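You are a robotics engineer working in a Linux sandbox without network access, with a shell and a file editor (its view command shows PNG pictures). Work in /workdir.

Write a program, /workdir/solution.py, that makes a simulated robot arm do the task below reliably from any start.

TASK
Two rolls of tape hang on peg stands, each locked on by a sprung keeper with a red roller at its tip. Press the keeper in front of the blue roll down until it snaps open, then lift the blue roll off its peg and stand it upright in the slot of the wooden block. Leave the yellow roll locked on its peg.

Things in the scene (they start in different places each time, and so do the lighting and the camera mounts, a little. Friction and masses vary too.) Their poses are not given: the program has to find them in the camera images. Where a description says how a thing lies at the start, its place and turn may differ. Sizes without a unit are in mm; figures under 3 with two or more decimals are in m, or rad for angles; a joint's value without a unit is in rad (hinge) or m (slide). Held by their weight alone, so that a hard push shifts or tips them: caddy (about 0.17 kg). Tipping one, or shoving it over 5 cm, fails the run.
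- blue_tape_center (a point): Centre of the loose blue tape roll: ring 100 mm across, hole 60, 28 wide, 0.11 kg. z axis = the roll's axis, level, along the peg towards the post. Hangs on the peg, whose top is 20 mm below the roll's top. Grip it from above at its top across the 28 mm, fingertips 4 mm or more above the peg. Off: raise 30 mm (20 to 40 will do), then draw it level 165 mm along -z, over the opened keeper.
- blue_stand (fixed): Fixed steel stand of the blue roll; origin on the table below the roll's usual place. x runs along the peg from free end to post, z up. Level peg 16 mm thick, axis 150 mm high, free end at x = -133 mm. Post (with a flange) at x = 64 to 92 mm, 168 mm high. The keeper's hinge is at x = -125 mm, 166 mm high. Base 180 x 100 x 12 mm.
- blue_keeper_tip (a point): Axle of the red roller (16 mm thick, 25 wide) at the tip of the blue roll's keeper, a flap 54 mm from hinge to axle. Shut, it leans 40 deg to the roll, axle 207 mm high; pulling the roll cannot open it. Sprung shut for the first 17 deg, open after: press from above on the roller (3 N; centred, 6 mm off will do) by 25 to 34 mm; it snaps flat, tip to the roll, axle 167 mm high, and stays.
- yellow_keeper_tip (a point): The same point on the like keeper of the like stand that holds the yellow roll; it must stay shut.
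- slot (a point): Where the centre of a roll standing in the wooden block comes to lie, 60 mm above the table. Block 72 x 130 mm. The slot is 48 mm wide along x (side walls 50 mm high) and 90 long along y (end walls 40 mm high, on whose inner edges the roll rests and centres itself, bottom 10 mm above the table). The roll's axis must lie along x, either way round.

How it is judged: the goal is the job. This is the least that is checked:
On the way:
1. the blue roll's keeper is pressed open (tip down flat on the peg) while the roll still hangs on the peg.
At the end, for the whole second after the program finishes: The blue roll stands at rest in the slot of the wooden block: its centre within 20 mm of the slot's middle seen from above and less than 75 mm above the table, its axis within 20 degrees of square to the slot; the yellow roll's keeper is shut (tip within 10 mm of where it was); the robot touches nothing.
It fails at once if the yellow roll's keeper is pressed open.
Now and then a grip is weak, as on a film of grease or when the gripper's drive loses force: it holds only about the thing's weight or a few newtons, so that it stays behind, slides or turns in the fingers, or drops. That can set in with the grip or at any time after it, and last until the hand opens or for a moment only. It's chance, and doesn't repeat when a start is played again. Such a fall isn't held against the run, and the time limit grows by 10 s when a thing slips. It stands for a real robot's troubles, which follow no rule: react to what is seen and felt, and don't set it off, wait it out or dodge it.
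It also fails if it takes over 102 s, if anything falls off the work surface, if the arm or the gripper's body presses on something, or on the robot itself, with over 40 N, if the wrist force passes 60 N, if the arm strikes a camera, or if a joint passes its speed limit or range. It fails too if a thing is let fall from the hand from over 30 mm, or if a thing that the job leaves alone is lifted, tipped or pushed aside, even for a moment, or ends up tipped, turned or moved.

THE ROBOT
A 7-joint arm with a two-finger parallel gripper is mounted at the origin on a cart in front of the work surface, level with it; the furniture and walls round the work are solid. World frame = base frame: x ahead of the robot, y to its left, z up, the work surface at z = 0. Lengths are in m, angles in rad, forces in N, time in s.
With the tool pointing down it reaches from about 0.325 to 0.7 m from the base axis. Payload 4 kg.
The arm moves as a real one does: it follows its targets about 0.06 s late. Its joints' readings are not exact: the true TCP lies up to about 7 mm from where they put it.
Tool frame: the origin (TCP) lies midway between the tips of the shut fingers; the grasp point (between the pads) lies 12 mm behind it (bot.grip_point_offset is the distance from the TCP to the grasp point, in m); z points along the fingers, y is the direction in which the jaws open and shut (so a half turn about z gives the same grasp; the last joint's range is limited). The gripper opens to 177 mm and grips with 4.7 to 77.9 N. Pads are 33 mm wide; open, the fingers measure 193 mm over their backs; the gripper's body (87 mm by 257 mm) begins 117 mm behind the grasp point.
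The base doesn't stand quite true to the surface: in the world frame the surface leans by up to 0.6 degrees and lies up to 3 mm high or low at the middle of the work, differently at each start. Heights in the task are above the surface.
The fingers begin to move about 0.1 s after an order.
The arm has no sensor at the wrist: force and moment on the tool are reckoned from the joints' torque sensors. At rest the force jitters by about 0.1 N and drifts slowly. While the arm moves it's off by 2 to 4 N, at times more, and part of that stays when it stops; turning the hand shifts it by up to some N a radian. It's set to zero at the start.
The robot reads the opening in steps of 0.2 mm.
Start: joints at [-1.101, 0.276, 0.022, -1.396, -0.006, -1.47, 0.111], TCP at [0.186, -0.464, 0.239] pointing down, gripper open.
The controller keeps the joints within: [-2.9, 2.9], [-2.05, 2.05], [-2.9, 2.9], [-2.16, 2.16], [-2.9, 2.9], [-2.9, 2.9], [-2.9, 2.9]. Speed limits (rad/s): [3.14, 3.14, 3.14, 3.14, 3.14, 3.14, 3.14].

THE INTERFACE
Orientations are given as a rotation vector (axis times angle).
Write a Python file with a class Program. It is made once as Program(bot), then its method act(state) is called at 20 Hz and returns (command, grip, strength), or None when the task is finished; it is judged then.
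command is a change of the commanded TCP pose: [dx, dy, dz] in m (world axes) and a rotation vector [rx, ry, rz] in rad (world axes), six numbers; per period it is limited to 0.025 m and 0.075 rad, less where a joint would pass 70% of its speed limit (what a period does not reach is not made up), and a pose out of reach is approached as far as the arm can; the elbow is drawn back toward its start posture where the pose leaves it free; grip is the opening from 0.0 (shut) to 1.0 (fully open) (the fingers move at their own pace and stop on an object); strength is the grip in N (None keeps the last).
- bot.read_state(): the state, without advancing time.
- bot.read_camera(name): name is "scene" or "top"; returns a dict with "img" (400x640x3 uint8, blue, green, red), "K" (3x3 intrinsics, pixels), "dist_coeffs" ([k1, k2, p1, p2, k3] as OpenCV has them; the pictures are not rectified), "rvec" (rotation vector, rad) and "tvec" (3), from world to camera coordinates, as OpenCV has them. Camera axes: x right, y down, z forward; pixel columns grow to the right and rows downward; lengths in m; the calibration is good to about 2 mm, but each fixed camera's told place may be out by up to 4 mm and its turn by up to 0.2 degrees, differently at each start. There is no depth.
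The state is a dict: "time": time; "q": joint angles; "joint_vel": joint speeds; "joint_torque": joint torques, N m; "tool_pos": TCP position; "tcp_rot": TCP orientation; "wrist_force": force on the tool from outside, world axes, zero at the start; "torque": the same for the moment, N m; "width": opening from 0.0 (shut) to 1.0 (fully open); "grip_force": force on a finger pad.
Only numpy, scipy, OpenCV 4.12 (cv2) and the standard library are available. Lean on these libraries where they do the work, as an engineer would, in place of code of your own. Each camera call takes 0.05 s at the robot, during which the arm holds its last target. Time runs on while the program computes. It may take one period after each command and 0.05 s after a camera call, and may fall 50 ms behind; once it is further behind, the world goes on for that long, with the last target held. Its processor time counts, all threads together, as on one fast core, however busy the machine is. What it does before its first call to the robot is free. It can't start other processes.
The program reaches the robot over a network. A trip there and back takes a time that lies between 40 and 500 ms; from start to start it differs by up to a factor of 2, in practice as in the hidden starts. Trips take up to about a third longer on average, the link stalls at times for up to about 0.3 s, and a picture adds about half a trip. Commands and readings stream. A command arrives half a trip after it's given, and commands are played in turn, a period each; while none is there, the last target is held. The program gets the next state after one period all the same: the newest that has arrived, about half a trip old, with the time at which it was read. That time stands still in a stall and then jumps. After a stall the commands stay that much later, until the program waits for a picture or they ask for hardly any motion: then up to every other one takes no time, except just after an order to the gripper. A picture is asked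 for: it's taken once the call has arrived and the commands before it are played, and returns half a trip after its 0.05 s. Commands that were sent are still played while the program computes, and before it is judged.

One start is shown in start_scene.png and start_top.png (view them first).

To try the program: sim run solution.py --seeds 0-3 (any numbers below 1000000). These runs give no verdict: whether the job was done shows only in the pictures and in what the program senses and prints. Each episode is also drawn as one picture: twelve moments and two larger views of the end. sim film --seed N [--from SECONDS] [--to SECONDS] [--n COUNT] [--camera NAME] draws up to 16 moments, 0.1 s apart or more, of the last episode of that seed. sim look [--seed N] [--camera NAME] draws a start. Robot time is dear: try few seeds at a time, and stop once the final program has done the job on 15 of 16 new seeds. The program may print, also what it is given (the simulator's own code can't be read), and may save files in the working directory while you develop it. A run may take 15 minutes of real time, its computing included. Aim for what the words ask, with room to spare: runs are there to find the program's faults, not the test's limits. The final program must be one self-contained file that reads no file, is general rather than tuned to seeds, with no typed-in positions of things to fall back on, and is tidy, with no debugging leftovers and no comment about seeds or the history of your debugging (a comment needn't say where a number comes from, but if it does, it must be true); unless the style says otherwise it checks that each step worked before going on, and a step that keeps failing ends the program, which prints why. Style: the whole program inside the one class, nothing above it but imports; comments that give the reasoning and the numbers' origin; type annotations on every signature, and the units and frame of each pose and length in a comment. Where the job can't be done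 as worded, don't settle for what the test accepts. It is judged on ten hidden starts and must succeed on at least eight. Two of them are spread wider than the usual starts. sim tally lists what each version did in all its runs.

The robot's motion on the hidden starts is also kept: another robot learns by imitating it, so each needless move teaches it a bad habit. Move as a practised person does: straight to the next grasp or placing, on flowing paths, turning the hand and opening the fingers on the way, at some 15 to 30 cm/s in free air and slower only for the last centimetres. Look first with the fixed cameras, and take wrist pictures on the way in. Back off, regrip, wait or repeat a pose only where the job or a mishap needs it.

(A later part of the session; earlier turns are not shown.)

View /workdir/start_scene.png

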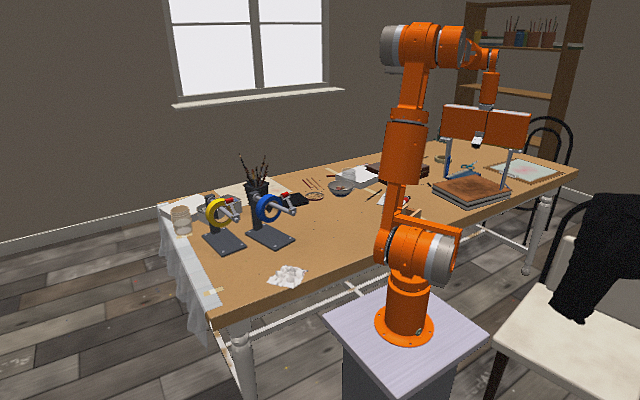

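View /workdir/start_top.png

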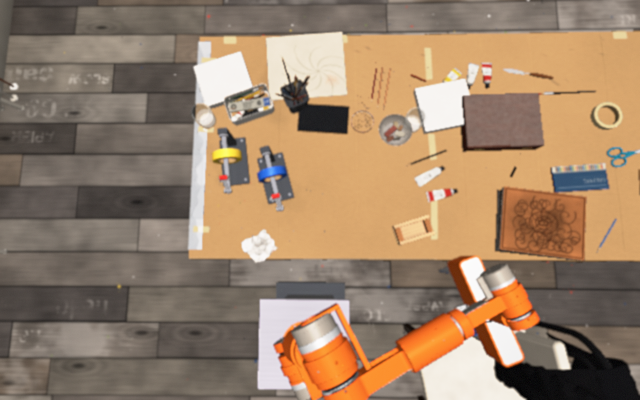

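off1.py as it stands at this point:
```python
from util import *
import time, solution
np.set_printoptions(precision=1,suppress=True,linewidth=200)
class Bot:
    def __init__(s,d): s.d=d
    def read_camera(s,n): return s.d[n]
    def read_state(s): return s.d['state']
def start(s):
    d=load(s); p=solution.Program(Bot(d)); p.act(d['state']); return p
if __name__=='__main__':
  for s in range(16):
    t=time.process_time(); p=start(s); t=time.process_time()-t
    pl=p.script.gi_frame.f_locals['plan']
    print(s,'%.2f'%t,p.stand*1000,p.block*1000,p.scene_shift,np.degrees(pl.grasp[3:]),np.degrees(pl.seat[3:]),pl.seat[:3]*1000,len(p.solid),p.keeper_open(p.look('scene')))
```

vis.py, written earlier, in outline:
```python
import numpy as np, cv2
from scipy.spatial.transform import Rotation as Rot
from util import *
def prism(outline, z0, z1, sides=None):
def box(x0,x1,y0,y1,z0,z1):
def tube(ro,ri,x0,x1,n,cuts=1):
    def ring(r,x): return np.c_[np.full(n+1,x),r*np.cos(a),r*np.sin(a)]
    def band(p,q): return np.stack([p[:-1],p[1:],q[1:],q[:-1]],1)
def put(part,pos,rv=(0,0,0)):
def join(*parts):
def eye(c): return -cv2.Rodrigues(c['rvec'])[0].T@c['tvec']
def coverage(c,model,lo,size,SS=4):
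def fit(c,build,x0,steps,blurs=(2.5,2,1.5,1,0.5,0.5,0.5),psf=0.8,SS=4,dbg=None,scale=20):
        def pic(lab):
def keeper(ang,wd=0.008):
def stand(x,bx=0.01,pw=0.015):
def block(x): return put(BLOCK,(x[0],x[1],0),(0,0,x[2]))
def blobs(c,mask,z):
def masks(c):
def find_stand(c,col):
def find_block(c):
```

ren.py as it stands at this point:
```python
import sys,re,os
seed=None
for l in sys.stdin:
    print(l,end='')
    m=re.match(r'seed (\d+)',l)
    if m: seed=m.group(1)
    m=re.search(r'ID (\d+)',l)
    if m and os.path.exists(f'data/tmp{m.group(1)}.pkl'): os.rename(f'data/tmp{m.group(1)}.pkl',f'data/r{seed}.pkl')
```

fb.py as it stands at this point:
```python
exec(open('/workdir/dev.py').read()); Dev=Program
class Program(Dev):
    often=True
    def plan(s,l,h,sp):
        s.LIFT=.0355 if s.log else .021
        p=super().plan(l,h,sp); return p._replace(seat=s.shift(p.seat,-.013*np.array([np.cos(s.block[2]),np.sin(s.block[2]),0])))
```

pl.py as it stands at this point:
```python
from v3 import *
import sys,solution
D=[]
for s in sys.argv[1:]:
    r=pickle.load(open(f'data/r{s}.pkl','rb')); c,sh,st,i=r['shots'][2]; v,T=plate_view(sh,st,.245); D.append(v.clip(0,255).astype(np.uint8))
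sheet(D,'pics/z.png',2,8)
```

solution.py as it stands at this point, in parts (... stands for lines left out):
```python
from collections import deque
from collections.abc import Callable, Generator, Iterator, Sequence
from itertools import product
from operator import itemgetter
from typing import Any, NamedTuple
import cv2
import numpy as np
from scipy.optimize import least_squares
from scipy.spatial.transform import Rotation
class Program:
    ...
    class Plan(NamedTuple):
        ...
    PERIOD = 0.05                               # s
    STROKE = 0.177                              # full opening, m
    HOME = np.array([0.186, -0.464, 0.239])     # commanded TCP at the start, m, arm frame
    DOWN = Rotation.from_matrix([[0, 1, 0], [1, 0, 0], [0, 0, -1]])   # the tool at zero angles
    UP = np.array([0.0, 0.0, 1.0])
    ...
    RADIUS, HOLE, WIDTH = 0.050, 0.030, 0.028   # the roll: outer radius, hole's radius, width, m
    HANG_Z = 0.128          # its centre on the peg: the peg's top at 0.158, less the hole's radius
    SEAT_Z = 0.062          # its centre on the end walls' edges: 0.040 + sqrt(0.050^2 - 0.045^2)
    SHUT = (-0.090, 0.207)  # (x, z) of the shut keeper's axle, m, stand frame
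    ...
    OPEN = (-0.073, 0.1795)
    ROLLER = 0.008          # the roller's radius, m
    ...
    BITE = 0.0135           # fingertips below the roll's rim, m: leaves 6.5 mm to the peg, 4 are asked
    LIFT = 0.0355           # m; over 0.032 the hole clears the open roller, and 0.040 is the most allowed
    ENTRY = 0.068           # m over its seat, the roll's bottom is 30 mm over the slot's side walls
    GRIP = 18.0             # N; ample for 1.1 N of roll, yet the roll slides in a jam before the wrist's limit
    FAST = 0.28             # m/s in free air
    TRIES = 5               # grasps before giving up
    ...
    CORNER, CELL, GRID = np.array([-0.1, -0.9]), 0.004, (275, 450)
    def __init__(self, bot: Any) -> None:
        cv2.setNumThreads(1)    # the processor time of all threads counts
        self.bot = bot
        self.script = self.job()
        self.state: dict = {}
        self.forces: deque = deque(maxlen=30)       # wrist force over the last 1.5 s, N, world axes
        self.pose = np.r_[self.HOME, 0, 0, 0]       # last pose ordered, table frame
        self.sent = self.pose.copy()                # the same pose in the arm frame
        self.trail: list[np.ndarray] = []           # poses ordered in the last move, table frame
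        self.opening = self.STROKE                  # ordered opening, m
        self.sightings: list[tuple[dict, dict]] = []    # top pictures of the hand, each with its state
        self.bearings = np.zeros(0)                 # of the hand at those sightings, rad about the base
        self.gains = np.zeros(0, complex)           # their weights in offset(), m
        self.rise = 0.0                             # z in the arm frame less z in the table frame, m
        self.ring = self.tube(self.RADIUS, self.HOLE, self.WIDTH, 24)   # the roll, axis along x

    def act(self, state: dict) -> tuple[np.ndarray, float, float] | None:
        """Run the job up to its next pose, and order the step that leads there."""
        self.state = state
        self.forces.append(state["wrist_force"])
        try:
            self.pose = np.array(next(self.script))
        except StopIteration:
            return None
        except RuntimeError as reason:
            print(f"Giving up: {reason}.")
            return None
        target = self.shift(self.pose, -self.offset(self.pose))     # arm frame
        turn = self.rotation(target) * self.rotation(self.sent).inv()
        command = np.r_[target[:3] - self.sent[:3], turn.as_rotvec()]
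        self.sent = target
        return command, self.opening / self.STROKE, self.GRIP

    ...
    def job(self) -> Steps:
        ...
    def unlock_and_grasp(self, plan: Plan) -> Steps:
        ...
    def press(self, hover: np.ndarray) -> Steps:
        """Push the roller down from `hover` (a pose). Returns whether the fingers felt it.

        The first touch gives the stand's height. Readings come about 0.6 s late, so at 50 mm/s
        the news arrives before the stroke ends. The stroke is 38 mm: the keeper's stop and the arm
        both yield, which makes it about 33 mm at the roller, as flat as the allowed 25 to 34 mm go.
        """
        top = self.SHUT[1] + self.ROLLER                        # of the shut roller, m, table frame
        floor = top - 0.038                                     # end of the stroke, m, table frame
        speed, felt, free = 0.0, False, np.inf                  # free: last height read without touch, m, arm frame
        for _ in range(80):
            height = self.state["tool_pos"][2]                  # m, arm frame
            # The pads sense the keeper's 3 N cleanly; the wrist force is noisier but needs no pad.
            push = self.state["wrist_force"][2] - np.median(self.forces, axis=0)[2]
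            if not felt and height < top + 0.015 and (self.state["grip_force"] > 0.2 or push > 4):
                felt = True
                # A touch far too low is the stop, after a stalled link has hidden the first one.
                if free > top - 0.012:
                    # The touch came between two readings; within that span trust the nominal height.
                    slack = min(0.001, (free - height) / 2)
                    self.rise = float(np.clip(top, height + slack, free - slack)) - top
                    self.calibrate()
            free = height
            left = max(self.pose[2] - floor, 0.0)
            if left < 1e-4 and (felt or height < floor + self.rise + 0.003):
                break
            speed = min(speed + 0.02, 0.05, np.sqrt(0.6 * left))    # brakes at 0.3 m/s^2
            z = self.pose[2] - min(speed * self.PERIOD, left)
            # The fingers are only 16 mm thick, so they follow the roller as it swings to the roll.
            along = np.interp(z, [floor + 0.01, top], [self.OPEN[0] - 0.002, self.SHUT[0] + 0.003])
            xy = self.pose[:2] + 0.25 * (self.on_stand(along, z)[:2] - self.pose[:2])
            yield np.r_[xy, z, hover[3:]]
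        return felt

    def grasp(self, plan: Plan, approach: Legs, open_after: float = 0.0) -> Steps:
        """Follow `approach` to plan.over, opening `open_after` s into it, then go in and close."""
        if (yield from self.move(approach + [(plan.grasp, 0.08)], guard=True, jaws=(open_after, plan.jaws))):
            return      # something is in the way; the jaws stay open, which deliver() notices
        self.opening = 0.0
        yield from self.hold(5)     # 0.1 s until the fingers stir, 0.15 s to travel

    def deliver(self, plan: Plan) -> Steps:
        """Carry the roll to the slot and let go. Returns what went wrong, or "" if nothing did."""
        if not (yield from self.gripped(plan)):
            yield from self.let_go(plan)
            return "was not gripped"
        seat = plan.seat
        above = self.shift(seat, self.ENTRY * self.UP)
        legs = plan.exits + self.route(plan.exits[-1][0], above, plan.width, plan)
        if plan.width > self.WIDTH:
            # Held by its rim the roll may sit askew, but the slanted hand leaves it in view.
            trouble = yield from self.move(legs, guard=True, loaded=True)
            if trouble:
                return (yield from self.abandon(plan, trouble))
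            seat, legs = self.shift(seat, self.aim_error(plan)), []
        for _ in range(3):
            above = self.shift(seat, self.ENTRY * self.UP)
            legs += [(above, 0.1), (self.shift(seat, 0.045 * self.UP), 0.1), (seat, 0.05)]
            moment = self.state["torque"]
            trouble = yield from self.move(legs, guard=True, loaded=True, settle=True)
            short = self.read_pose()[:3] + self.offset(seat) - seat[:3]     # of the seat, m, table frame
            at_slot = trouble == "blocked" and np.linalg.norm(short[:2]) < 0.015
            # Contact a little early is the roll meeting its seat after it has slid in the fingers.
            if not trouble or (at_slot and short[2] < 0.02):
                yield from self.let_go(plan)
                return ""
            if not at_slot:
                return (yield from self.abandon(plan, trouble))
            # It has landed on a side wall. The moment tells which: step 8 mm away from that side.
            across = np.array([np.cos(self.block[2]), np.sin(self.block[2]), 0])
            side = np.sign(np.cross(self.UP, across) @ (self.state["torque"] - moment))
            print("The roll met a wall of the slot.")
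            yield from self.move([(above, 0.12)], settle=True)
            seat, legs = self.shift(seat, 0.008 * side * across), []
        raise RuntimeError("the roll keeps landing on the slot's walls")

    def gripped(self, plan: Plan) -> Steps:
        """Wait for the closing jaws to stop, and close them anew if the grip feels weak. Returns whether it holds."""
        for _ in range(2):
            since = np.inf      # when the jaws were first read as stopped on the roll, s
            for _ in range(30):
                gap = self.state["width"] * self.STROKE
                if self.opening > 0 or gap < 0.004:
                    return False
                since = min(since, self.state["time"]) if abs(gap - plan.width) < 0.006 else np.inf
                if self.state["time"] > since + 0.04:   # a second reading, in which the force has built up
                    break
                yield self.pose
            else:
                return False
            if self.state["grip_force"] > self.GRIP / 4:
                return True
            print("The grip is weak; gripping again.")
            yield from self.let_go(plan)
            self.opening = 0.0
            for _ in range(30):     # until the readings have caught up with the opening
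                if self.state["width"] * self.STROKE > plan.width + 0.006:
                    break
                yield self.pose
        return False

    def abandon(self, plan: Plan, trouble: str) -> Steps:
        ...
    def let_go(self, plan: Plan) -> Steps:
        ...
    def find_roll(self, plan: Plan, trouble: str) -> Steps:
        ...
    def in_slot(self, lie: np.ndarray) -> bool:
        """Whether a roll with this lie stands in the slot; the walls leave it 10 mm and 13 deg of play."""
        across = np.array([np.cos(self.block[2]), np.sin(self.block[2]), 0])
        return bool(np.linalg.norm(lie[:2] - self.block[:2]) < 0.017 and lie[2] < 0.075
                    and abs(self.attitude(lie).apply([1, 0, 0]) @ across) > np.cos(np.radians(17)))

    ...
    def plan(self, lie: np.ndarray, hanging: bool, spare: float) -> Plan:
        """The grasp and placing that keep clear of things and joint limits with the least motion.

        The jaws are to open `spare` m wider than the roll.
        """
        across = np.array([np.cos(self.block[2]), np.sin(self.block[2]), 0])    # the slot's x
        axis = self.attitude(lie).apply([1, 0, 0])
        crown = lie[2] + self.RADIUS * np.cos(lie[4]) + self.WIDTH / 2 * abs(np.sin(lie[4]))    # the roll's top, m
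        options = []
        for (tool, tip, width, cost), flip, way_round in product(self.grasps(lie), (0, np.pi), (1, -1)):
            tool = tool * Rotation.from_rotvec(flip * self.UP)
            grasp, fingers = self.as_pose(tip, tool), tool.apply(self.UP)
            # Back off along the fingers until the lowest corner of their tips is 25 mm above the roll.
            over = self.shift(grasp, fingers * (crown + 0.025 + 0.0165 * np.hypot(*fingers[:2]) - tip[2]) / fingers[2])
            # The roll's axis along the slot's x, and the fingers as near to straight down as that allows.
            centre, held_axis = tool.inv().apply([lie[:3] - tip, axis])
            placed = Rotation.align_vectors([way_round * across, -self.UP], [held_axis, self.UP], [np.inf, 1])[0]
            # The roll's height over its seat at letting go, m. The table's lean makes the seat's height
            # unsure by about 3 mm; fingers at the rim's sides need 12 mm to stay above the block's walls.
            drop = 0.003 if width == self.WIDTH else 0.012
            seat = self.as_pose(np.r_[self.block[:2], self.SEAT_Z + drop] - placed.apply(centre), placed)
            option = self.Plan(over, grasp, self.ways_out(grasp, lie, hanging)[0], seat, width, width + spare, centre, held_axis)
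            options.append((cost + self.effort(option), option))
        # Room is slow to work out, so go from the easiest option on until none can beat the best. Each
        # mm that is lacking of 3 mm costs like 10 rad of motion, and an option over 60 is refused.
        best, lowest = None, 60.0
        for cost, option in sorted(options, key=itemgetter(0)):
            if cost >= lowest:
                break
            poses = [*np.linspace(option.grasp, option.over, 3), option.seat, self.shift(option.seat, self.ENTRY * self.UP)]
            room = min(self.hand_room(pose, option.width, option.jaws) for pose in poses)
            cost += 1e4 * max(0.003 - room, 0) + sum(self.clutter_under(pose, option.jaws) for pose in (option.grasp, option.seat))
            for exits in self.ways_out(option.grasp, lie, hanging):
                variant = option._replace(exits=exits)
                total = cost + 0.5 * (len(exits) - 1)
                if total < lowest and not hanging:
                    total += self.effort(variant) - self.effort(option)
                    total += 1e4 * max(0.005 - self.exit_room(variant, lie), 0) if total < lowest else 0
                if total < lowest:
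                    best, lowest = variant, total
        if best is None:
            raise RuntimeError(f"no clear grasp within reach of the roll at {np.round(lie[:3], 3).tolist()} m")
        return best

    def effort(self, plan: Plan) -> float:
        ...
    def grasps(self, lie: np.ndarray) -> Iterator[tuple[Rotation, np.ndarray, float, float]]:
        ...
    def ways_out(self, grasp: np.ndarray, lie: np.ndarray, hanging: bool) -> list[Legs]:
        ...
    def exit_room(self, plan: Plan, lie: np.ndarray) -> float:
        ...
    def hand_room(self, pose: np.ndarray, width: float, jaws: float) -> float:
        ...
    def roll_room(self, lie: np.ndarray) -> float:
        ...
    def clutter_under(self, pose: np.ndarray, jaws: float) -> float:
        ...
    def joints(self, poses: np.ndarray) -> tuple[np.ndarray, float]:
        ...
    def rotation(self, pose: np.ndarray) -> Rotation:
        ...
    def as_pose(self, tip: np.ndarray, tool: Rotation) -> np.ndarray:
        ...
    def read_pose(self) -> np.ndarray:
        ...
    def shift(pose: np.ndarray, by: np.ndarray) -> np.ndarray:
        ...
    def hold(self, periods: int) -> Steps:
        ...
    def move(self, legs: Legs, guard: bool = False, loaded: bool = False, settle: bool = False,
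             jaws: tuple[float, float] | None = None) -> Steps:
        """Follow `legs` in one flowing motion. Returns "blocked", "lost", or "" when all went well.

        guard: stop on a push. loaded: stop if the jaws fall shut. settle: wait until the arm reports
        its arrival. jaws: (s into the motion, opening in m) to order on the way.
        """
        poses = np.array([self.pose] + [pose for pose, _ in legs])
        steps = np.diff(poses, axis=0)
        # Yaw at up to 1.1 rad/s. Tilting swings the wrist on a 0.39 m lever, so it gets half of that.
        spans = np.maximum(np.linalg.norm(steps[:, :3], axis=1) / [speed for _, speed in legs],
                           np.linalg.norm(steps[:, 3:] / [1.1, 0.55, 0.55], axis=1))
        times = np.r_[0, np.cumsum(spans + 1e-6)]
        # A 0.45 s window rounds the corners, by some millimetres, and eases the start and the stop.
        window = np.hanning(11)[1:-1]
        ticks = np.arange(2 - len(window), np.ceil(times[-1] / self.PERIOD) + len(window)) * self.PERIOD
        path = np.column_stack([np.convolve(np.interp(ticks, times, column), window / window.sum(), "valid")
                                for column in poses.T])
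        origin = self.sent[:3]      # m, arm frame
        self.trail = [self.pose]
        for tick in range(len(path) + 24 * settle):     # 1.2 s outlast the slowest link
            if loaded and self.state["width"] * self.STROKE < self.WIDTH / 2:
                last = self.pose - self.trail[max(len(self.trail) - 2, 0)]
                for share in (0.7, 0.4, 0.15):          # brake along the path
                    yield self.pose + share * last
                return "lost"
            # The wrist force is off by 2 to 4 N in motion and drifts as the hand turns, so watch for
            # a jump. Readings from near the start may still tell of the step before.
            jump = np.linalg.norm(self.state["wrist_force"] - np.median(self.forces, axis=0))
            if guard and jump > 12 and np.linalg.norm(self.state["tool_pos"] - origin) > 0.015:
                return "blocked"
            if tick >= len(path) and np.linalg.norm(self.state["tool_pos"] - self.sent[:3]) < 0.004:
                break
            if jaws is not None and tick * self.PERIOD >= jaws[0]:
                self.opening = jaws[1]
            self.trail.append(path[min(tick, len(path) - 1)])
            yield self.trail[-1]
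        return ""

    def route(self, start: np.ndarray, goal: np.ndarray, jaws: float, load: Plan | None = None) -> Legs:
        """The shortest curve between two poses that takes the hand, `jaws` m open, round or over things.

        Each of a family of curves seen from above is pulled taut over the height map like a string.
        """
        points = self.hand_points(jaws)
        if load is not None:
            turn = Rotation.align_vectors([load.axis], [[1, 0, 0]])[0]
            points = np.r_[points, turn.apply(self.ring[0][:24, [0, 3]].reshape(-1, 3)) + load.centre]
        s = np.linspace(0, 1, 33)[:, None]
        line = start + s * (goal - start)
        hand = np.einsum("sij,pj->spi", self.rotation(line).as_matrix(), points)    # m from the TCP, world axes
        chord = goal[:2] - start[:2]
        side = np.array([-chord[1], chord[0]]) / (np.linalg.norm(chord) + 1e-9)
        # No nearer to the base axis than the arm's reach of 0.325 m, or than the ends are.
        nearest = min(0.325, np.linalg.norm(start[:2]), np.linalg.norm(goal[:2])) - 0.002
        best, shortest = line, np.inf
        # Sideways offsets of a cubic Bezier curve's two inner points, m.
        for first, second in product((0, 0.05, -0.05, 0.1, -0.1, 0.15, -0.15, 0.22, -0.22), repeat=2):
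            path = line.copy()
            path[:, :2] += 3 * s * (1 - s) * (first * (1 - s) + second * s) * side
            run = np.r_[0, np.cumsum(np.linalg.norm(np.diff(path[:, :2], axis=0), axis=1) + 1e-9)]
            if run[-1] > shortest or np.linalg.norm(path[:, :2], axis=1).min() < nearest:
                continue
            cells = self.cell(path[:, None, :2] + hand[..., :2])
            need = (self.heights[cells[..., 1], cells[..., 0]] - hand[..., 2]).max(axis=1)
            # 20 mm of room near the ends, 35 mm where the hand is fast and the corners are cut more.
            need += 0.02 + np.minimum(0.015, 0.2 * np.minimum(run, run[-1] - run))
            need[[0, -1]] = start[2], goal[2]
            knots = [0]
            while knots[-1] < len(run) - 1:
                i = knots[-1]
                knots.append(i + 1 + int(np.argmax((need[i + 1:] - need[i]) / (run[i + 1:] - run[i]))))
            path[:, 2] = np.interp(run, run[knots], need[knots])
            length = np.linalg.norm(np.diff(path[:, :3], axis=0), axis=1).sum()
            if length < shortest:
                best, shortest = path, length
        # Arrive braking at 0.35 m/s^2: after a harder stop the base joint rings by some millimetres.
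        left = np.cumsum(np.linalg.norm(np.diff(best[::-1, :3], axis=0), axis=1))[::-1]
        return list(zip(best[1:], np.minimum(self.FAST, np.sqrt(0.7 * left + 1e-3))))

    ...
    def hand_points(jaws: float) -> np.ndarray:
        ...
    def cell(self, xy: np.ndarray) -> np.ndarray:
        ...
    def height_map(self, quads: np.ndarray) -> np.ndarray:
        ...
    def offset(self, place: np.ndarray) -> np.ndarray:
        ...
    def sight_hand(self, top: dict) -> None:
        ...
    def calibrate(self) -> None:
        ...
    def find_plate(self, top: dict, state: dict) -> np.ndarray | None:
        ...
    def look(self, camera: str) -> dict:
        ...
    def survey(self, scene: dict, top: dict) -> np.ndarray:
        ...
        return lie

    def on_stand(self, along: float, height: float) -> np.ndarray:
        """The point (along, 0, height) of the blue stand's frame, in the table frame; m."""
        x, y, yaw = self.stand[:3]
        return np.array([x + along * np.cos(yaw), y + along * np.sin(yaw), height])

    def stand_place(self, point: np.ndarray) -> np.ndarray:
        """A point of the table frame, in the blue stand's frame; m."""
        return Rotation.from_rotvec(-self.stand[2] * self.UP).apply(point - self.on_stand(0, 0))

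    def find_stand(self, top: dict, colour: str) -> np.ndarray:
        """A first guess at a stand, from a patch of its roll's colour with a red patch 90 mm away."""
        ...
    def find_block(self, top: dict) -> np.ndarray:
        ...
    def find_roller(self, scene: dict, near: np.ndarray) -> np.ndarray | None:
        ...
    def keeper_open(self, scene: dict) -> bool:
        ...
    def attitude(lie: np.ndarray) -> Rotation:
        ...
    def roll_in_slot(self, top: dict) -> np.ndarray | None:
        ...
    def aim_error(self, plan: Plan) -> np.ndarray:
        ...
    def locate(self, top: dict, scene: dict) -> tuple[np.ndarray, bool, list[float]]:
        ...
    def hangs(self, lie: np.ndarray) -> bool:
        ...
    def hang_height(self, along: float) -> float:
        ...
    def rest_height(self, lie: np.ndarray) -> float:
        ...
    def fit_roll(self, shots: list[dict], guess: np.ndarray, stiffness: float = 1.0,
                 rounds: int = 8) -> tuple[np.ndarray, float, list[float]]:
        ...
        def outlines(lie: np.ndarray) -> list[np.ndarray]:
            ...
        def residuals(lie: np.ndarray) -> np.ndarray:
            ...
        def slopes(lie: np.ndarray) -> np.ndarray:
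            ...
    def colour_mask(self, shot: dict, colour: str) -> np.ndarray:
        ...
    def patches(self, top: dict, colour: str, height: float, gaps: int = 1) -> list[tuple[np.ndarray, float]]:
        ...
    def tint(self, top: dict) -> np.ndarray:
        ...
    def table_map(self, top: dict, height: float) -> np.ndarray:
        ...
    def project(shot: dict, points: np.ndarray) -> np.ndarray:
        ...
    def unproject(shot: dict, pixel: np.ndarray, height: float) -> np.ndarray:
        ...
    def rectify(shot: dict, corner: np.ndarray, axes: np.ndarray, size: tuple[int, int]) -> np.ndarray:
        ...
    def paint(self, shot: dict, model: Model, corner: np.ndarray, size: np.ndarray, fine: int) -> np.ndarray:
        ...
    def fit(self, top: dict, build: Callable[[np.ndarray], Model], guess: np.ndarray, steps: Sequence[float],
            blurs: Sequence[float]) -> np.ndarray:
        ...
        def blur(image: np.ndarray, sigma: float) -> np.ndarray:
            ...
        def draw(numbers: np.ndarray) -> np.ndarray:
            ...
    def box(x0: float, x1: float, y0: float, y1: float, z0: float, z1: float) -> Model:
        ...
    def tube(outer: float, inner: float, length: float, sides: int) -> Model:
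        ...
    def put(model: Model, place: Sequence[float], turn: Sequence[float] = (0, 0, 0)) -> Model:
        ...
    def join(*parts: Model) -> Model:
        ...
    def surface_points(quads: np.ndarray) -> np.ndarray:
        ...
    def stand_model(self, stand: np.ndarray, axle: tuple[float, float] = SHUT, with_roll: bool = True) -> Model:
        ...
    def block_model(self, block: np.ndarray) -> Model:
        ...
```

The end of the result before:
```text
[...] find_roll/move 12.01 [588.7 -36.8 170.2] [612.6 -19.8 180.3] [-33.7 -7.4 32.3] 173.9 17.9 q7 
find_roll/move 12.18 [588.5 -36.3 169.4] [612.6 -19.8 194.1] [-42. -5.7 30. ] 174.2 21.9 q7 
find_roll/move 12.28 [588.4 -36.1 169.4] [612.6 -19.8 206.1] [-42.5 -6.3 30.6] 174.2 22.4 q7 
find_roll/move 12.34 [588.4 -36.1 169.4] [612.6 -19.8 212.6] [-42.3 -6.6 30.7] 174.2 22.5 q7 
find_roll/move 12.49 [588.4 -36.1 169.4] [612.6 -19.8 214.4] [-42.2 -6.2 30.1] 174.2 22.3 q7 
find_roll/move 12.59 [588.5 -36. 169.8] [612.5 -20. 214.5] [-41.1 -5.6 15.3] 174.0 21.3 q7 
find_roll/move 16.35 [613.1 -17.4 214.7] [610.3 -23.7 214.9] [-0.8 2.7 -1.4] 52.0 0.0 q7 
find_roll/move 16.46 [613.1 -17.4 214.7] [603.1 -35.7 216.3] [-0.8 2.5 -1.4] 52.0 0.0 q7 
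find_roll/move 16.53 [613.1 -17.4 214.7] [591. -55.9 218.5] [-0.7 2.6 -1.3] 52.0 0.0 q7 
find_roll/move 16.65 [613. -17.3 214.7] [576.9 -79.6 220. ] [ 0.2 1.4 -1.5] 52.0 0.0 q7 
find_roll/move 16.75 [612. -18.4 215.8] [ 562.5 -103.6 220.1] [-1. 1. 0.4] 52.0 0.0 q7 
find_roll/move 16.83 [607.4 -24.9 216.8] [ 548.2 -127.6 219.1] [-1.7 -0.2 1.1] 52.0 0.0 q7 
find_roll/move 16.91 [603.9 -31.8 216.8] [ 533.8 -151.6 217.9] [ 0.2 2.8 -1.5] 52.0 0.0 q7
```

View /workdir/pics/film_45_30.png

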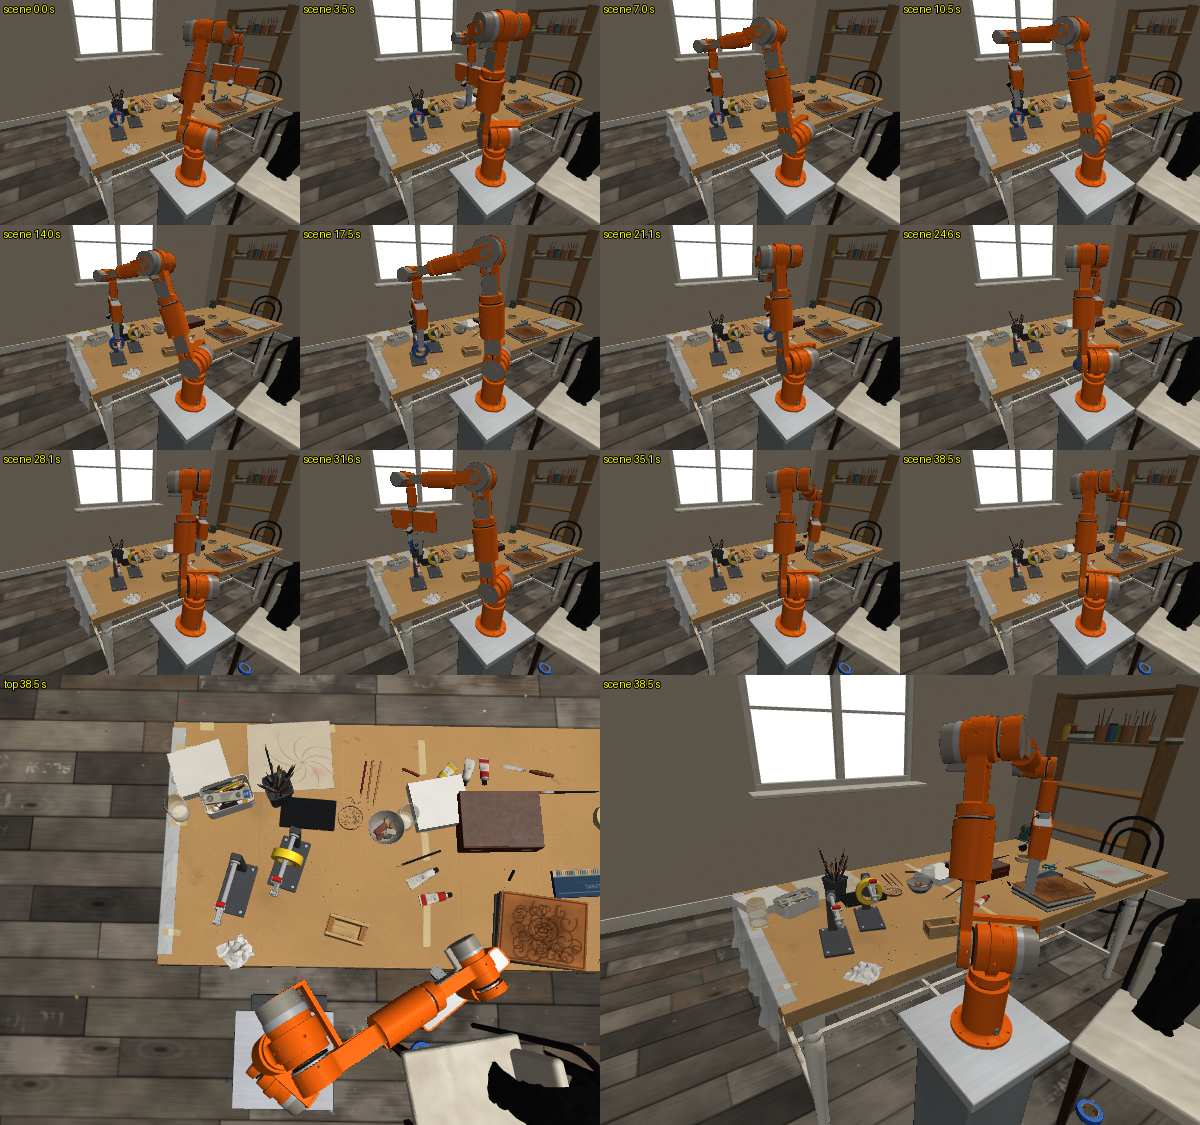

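```bash
cd /workdir; python3 - <<'E'
s=open('solution.py').read()
def rep(a,b):
    global s
    assert s.count(a)==1,(s.count(a),a); s=s.replace(a,b)
def sub(a,b,new):
    global s
    i=s.index(a); j=s.index(b,i); s=s[:i]+new+s[j:]
rep("        self.forces: deque = deque(maxlen=30)       # wrist force over the last 1.5 s, N, world axes\n","        self.recent: deque = deque(maxlen=50)       # the states of the last 2.5 s\n")
rep('self.forces.append(state["wrist_force"])','self.recent.append(state)')
rep('push = self.state["wrist_force"][2] - np.median(self.forces, axis=0)[2]','push = self.state["wrist_force"][2] - self.usual_force()[2]')
sub("    def deliver(","    def gripped(",'''    def deliver(self, plan: Plan) -> Steps:
        """Carry the roll to the slot and let go. Returns what went wrong, or "" if nothing did."""
        if not (yield from self.gripped(plan)):
            yield from self.let_go(plan)
            return "was not gripped"
        seat = plan.seat
        legs = plan.exits + self.route(plan.exits[-1][0], self.shift(seat, self.ENTRY * self.UP), plan.width, plan)
        if plan.width > self.WIDTH:
            # Held by its rim the roll may sit askew, but the slanted hand leaves it in view.
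            trouble = yield from self.move(legs, guard=True, loaded=True)
            if trouble:
                return (yield from self.abandon(plan, trouble))
            seat, legs = self.shift(seat, self.aim_error(plan)), []
        for _ in range(3):
            above = self.shift(seat, self.ENTRY * self.UP)
            legs += [(above, 0.1), (self.shift(seat, 0.045 * self.UP), 0.1), (seat, 0.05)]
            trouble = yield from self.move(legs, guard=True, loaded=True, settle=True)
            short = self.state["tool_pos"] + self.offset(seat) - seat[:3]   # of the seat, m, table frame
            at_slot = trouble == "blocked" and np.linalg.norm(short[:2]) < 0.02
            # The side walls stop the roll 35 mm short. Contact much later than that is its seat.
            if not trouble or (at_slot and short[2] < 0.02):
                yield from self.let_go(plan)
                return ""
            if not at_slot:
                return (yield from self.abandon(plan, trouble))
            print("The roll met a wall of the slot.")
            seat, legs = (yield from self.aim_again(plan, seat)), []
        raise RuntimeError("the roll keeps landing on the slot's walls")

    def aim_again(self, plan: Plan, seat: np.ndarray) -> Steps:
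        """Lift the roll off the wall that it has just met. Returns a better `seat` (a pose)."""
        usual, met = self.usual_force(), self.state
        yield from self.move([(self.shift(seat, self.ENTRY * self.UP), 0.12)], settle=True)
        pressed = [met] + [state for state in self.recent
                           if state["time"] > met["time"] and (state["wrist_force"] - usual)[2] > 10]
        # While the news was on its way the hand went on down, and the roll slid up in the fingers.
        slid = met["tool_pos"][2] - min(state["tool_pos"][2] for state in pressed)      # m
        across = self.slot_axis()
        if plan.width > self.WIDTH:
            return self.shift(seat, self.aim_error(plan) - slid * self.UP)
        before = self.offset(seat)
        self.sight_hand(self.look("top"))
        # If the hand was where it was thought to be, go by feel: the wall's edge pushes towards the slot.
        push = np.mean([state["wrist_force"] - usual for state in pressed], axis=0) @ across
        step = 0.008 * np.sign(push) if abs((self.offset(seat) - before) @ across) < 0.004 else 0.0
        return self.shift(seat, step * across - slid * self.UP)

''')
sub("        origin = self.sent[:3]","    def route(",'''        origin = self.sent[:3]      # m, arm frame
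        self.trail = [self.pose]
        for tick in range(len(path) + 24 * settle):     # 1.2 s outlast the slowest link
            if loaded and self.empty():
                yield from self.brake()
                return "lost"
            # The wrist force is off by 2 to 4 N in motion and drifts as the hand turns, so watch for
            # a jump. Readings from near the start may still tell of the step before.
            usual, place = self.usual_force(), self.state["tool_pos"]
            if guard and self.pushed(usual) and np.linalg.norm(place - origin) > 0.015:
                if not loaded or np.linalg.norm((place + self.offset(place) - path[-1, :3])[:2]) < 0.02:
                    return "blocked"
                # In mid-carry the arm is far past the bump by now: stop, and see whether it still pushes.
                yield from self.brake()
                yield from self.hold(16)
                if self.pushed(usual) and not self.empty():
                    return "blocked"
                ahead = np.searchsorted(times[1:], (tick - len(window) // 2) * self.PERIOD)
                trail = self.trail
                trouble = yield from self.move(legs[min(ahead, len(legs) - 1):], guard, loaded, settle)
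                self.trail = trail + self.trail
                return trouble
            if tick >= len(path) and np.linalg.norm(place - self.sent[:3]) < 0.004:
                break
            if jaws is not None and tick * self.PERIOD >= jaws[0]:
                self.opening = jaws[1]
            self.trail.append(path[min(tick, len(path) - 1)])
            yield self.trail[-1]
        return ""

    def brake(self) -> Steps:
        """Bring the motion under way to a stop within 0.15 s."""
        last = self.pose - self.trail[max(len(self.trail) - 2, 0)]
        for share in (0.7, 0.4, 0.15):
            yield self.pose + share * last

    def usual_force(self) -> np.ndarray:
        """The wrist force that has been read of late, N, world axes."""
        return np.median([state["wrist_force"] for state in self.recent], axis=0)

    def pushed(self, usual: np.ndarray) -> bool:
        """Whether the wrist force is far from `usual` (N); the jerks of a stalled link reach about 8 N."""
        return bool(np.linalg.norm(self.state["wrist_force"] - usual) > 12)

    def empty(self) -> bool:
        """Whether the jaws have closed further than the roll would let them."""
        return self.state["width"] * self.STROKE < self.WIDTH / 2

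''')
rep('''        across = np.array([np.cos(self.block[2]), np.sin(self.block[2]), 0])
        return bool(np.linalg.norm(lie[:2]''','''        return bool(np.linalg.norm(lie[:2]''')
rep("apply([1, 0, 0]) @ across) >","apply([1, 0, 0]) @ self.slot_axis()) >")
rep('''        across = np.array([np.cos(self.block[2]), np.sin(self.block[2]), 0])    # the slot's x
        axis = self.attitude(lie).apply([1, 0, 0])
''','''        across, axis = self.slot_axis(), self.attitude(lie).apply([1, 0, 0])
''')
rep("    def stand_place(",'''    def slot_axis(self) -> np.ndarray:
        """The slot's x, along which the roll's axis must lie; unit vector, table frame."""
        return np.array([np.cos(self.block[2]), np.sin(self.block[2]), 0])

    def stand_place(''')
open('solution.py','w').write(s)
E
cat > fc.py <<'E'
exec(open('/workdir/dev.py').read()); Dev=Program
class Program(Dev):
    often=True
    def plan(s,l,h,sp):
        p=super().plan(l,h,sp); return p._replace(seat=s.shift(p.seat,.014*s.slot_axis()))
E
cat > ov.py <<'E'
from off1 import *
from vis import sheet
r=pickle.load(open(f'data/r34.pkl','rb')); S=[x[1] for x in r['shots']]; p=solution.Program(None); p.stand=r['stand']; D=[]
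for i,al in ((1,.004),(6,.0115),(10,.0194)):
  for sh in (S[i],S[i-1]):
    c=p.on_stand(0,.128); uv=proj(sh,c)[0]; im=crop(sh['img'],uv,28,8); Q=p.put(p.ring,p.on_stand(al,.128),(0,0,p.stand[2]))[0][:24]
    for k in(0,3): cv2.polylines(im,[((proj(sh,Q[:,k])-uv.astype(int)+28.5)*8).astype(np.int32)],True,(0,255,0))
    D.append(im)
print([x[0] for x in r['shots']]); sheet(D,'pics/z.png',1,4)
E
python3 ov.py; sim run fc.py --seeds 30 | python3 ren.py; sim run fb.py --seeds 31 | python3 ren.py
```

View /workdir/pics/z.png

```text
seed 30: ran (20.3 s, 0.76 s of it while the program computed)
  peaks (forces smoothed over 0.04 s; joint_speed as a share of its limit): {'wrist_N': 35.55, 'joint_speed': 0.32}
  printed:
    ID 74219314
    The roll met a wall of the slot.
    slot err x 7.4 y 1.6 z 62.0 yaw 0.1 tilt 0.4
    The blue roll stands in the slot.
    plates [[-6.2, 1.2], [-8.0, -7.6], [-7.8, -3.4]] rise -2.1 depth 34.4 Fpress 23 Fcarry 34 mingrip 18.0
seed 30 drawn, picture: /workdir/pics/film_47_30.png
1 run
seed 31: ran (31.66 s, 1.67 s of it while the program computed)
  peaks (forces smoothed over 0.04 s; joint_speed as a share of its limit): {'wrist_N': 38.28, 'joint_speed': 0.26}
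  printed:
    ID 77321002
    The roll met a wall of the slot.
    plan t=20.4 lie [ 489.7 -221.8   64.5] [22.   9.5] False grasp [-158.     9.5    0. ] seat [-161.5    0.    -0. ] 0.028 1 cpu 0.04
    slot err x -16.6 y -1.4 z 60.3 yaw 0.6 tilt 9.9
    The blue roll stands in the slot.
    plates [[-2.2, 2.8], [-0.5, -1.7], [-1.7, -1.2]] rise 0.7 depth 33.2 Fpress 23 Fcarry 41 mingrip 17.7
seed 31 drawn, picture: /workdir/pics/film_48_31.png
1 run
Traceback (most recent call last):
  File "/workdir/ov.py", line 7, in <module>
    for k in(0,3): cv2.polylines(im,[((proj(sh,Q[:,k])-uv.astype(int)+28.5)*8).astype(np.int32)],True,(0,255,0))
                                       ~~~~^^^^^^^^^^^
  File "/workdir/util.py", line 3, in proj
    def proj(c,P): return cv2.projectPoints(np.asarray(P,float).reshape(-1,3),c['rvec'],c['tvec'],c['K'],c['dist_coeffs'])[0].reshape(-1,2)
                          ~~~~~~~~~~~~~~~~~^^^^^^^^^^^^^^^^^^^^^^^^^^^^^^^^^^^^^^^^^^^^^^^^^^^^^^^^^^^^^^^^^^^^^^^^^^^^^^^
cv2.error: OpenCV(4.12.0) /io/opencv/modules/calib3d/src/calibration_base.cpp:1490: error: (-215:Assertion failed) npoints >= 0 && (depth == CV_32F || depth == CV_64F) in function 'projectPoints'
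```

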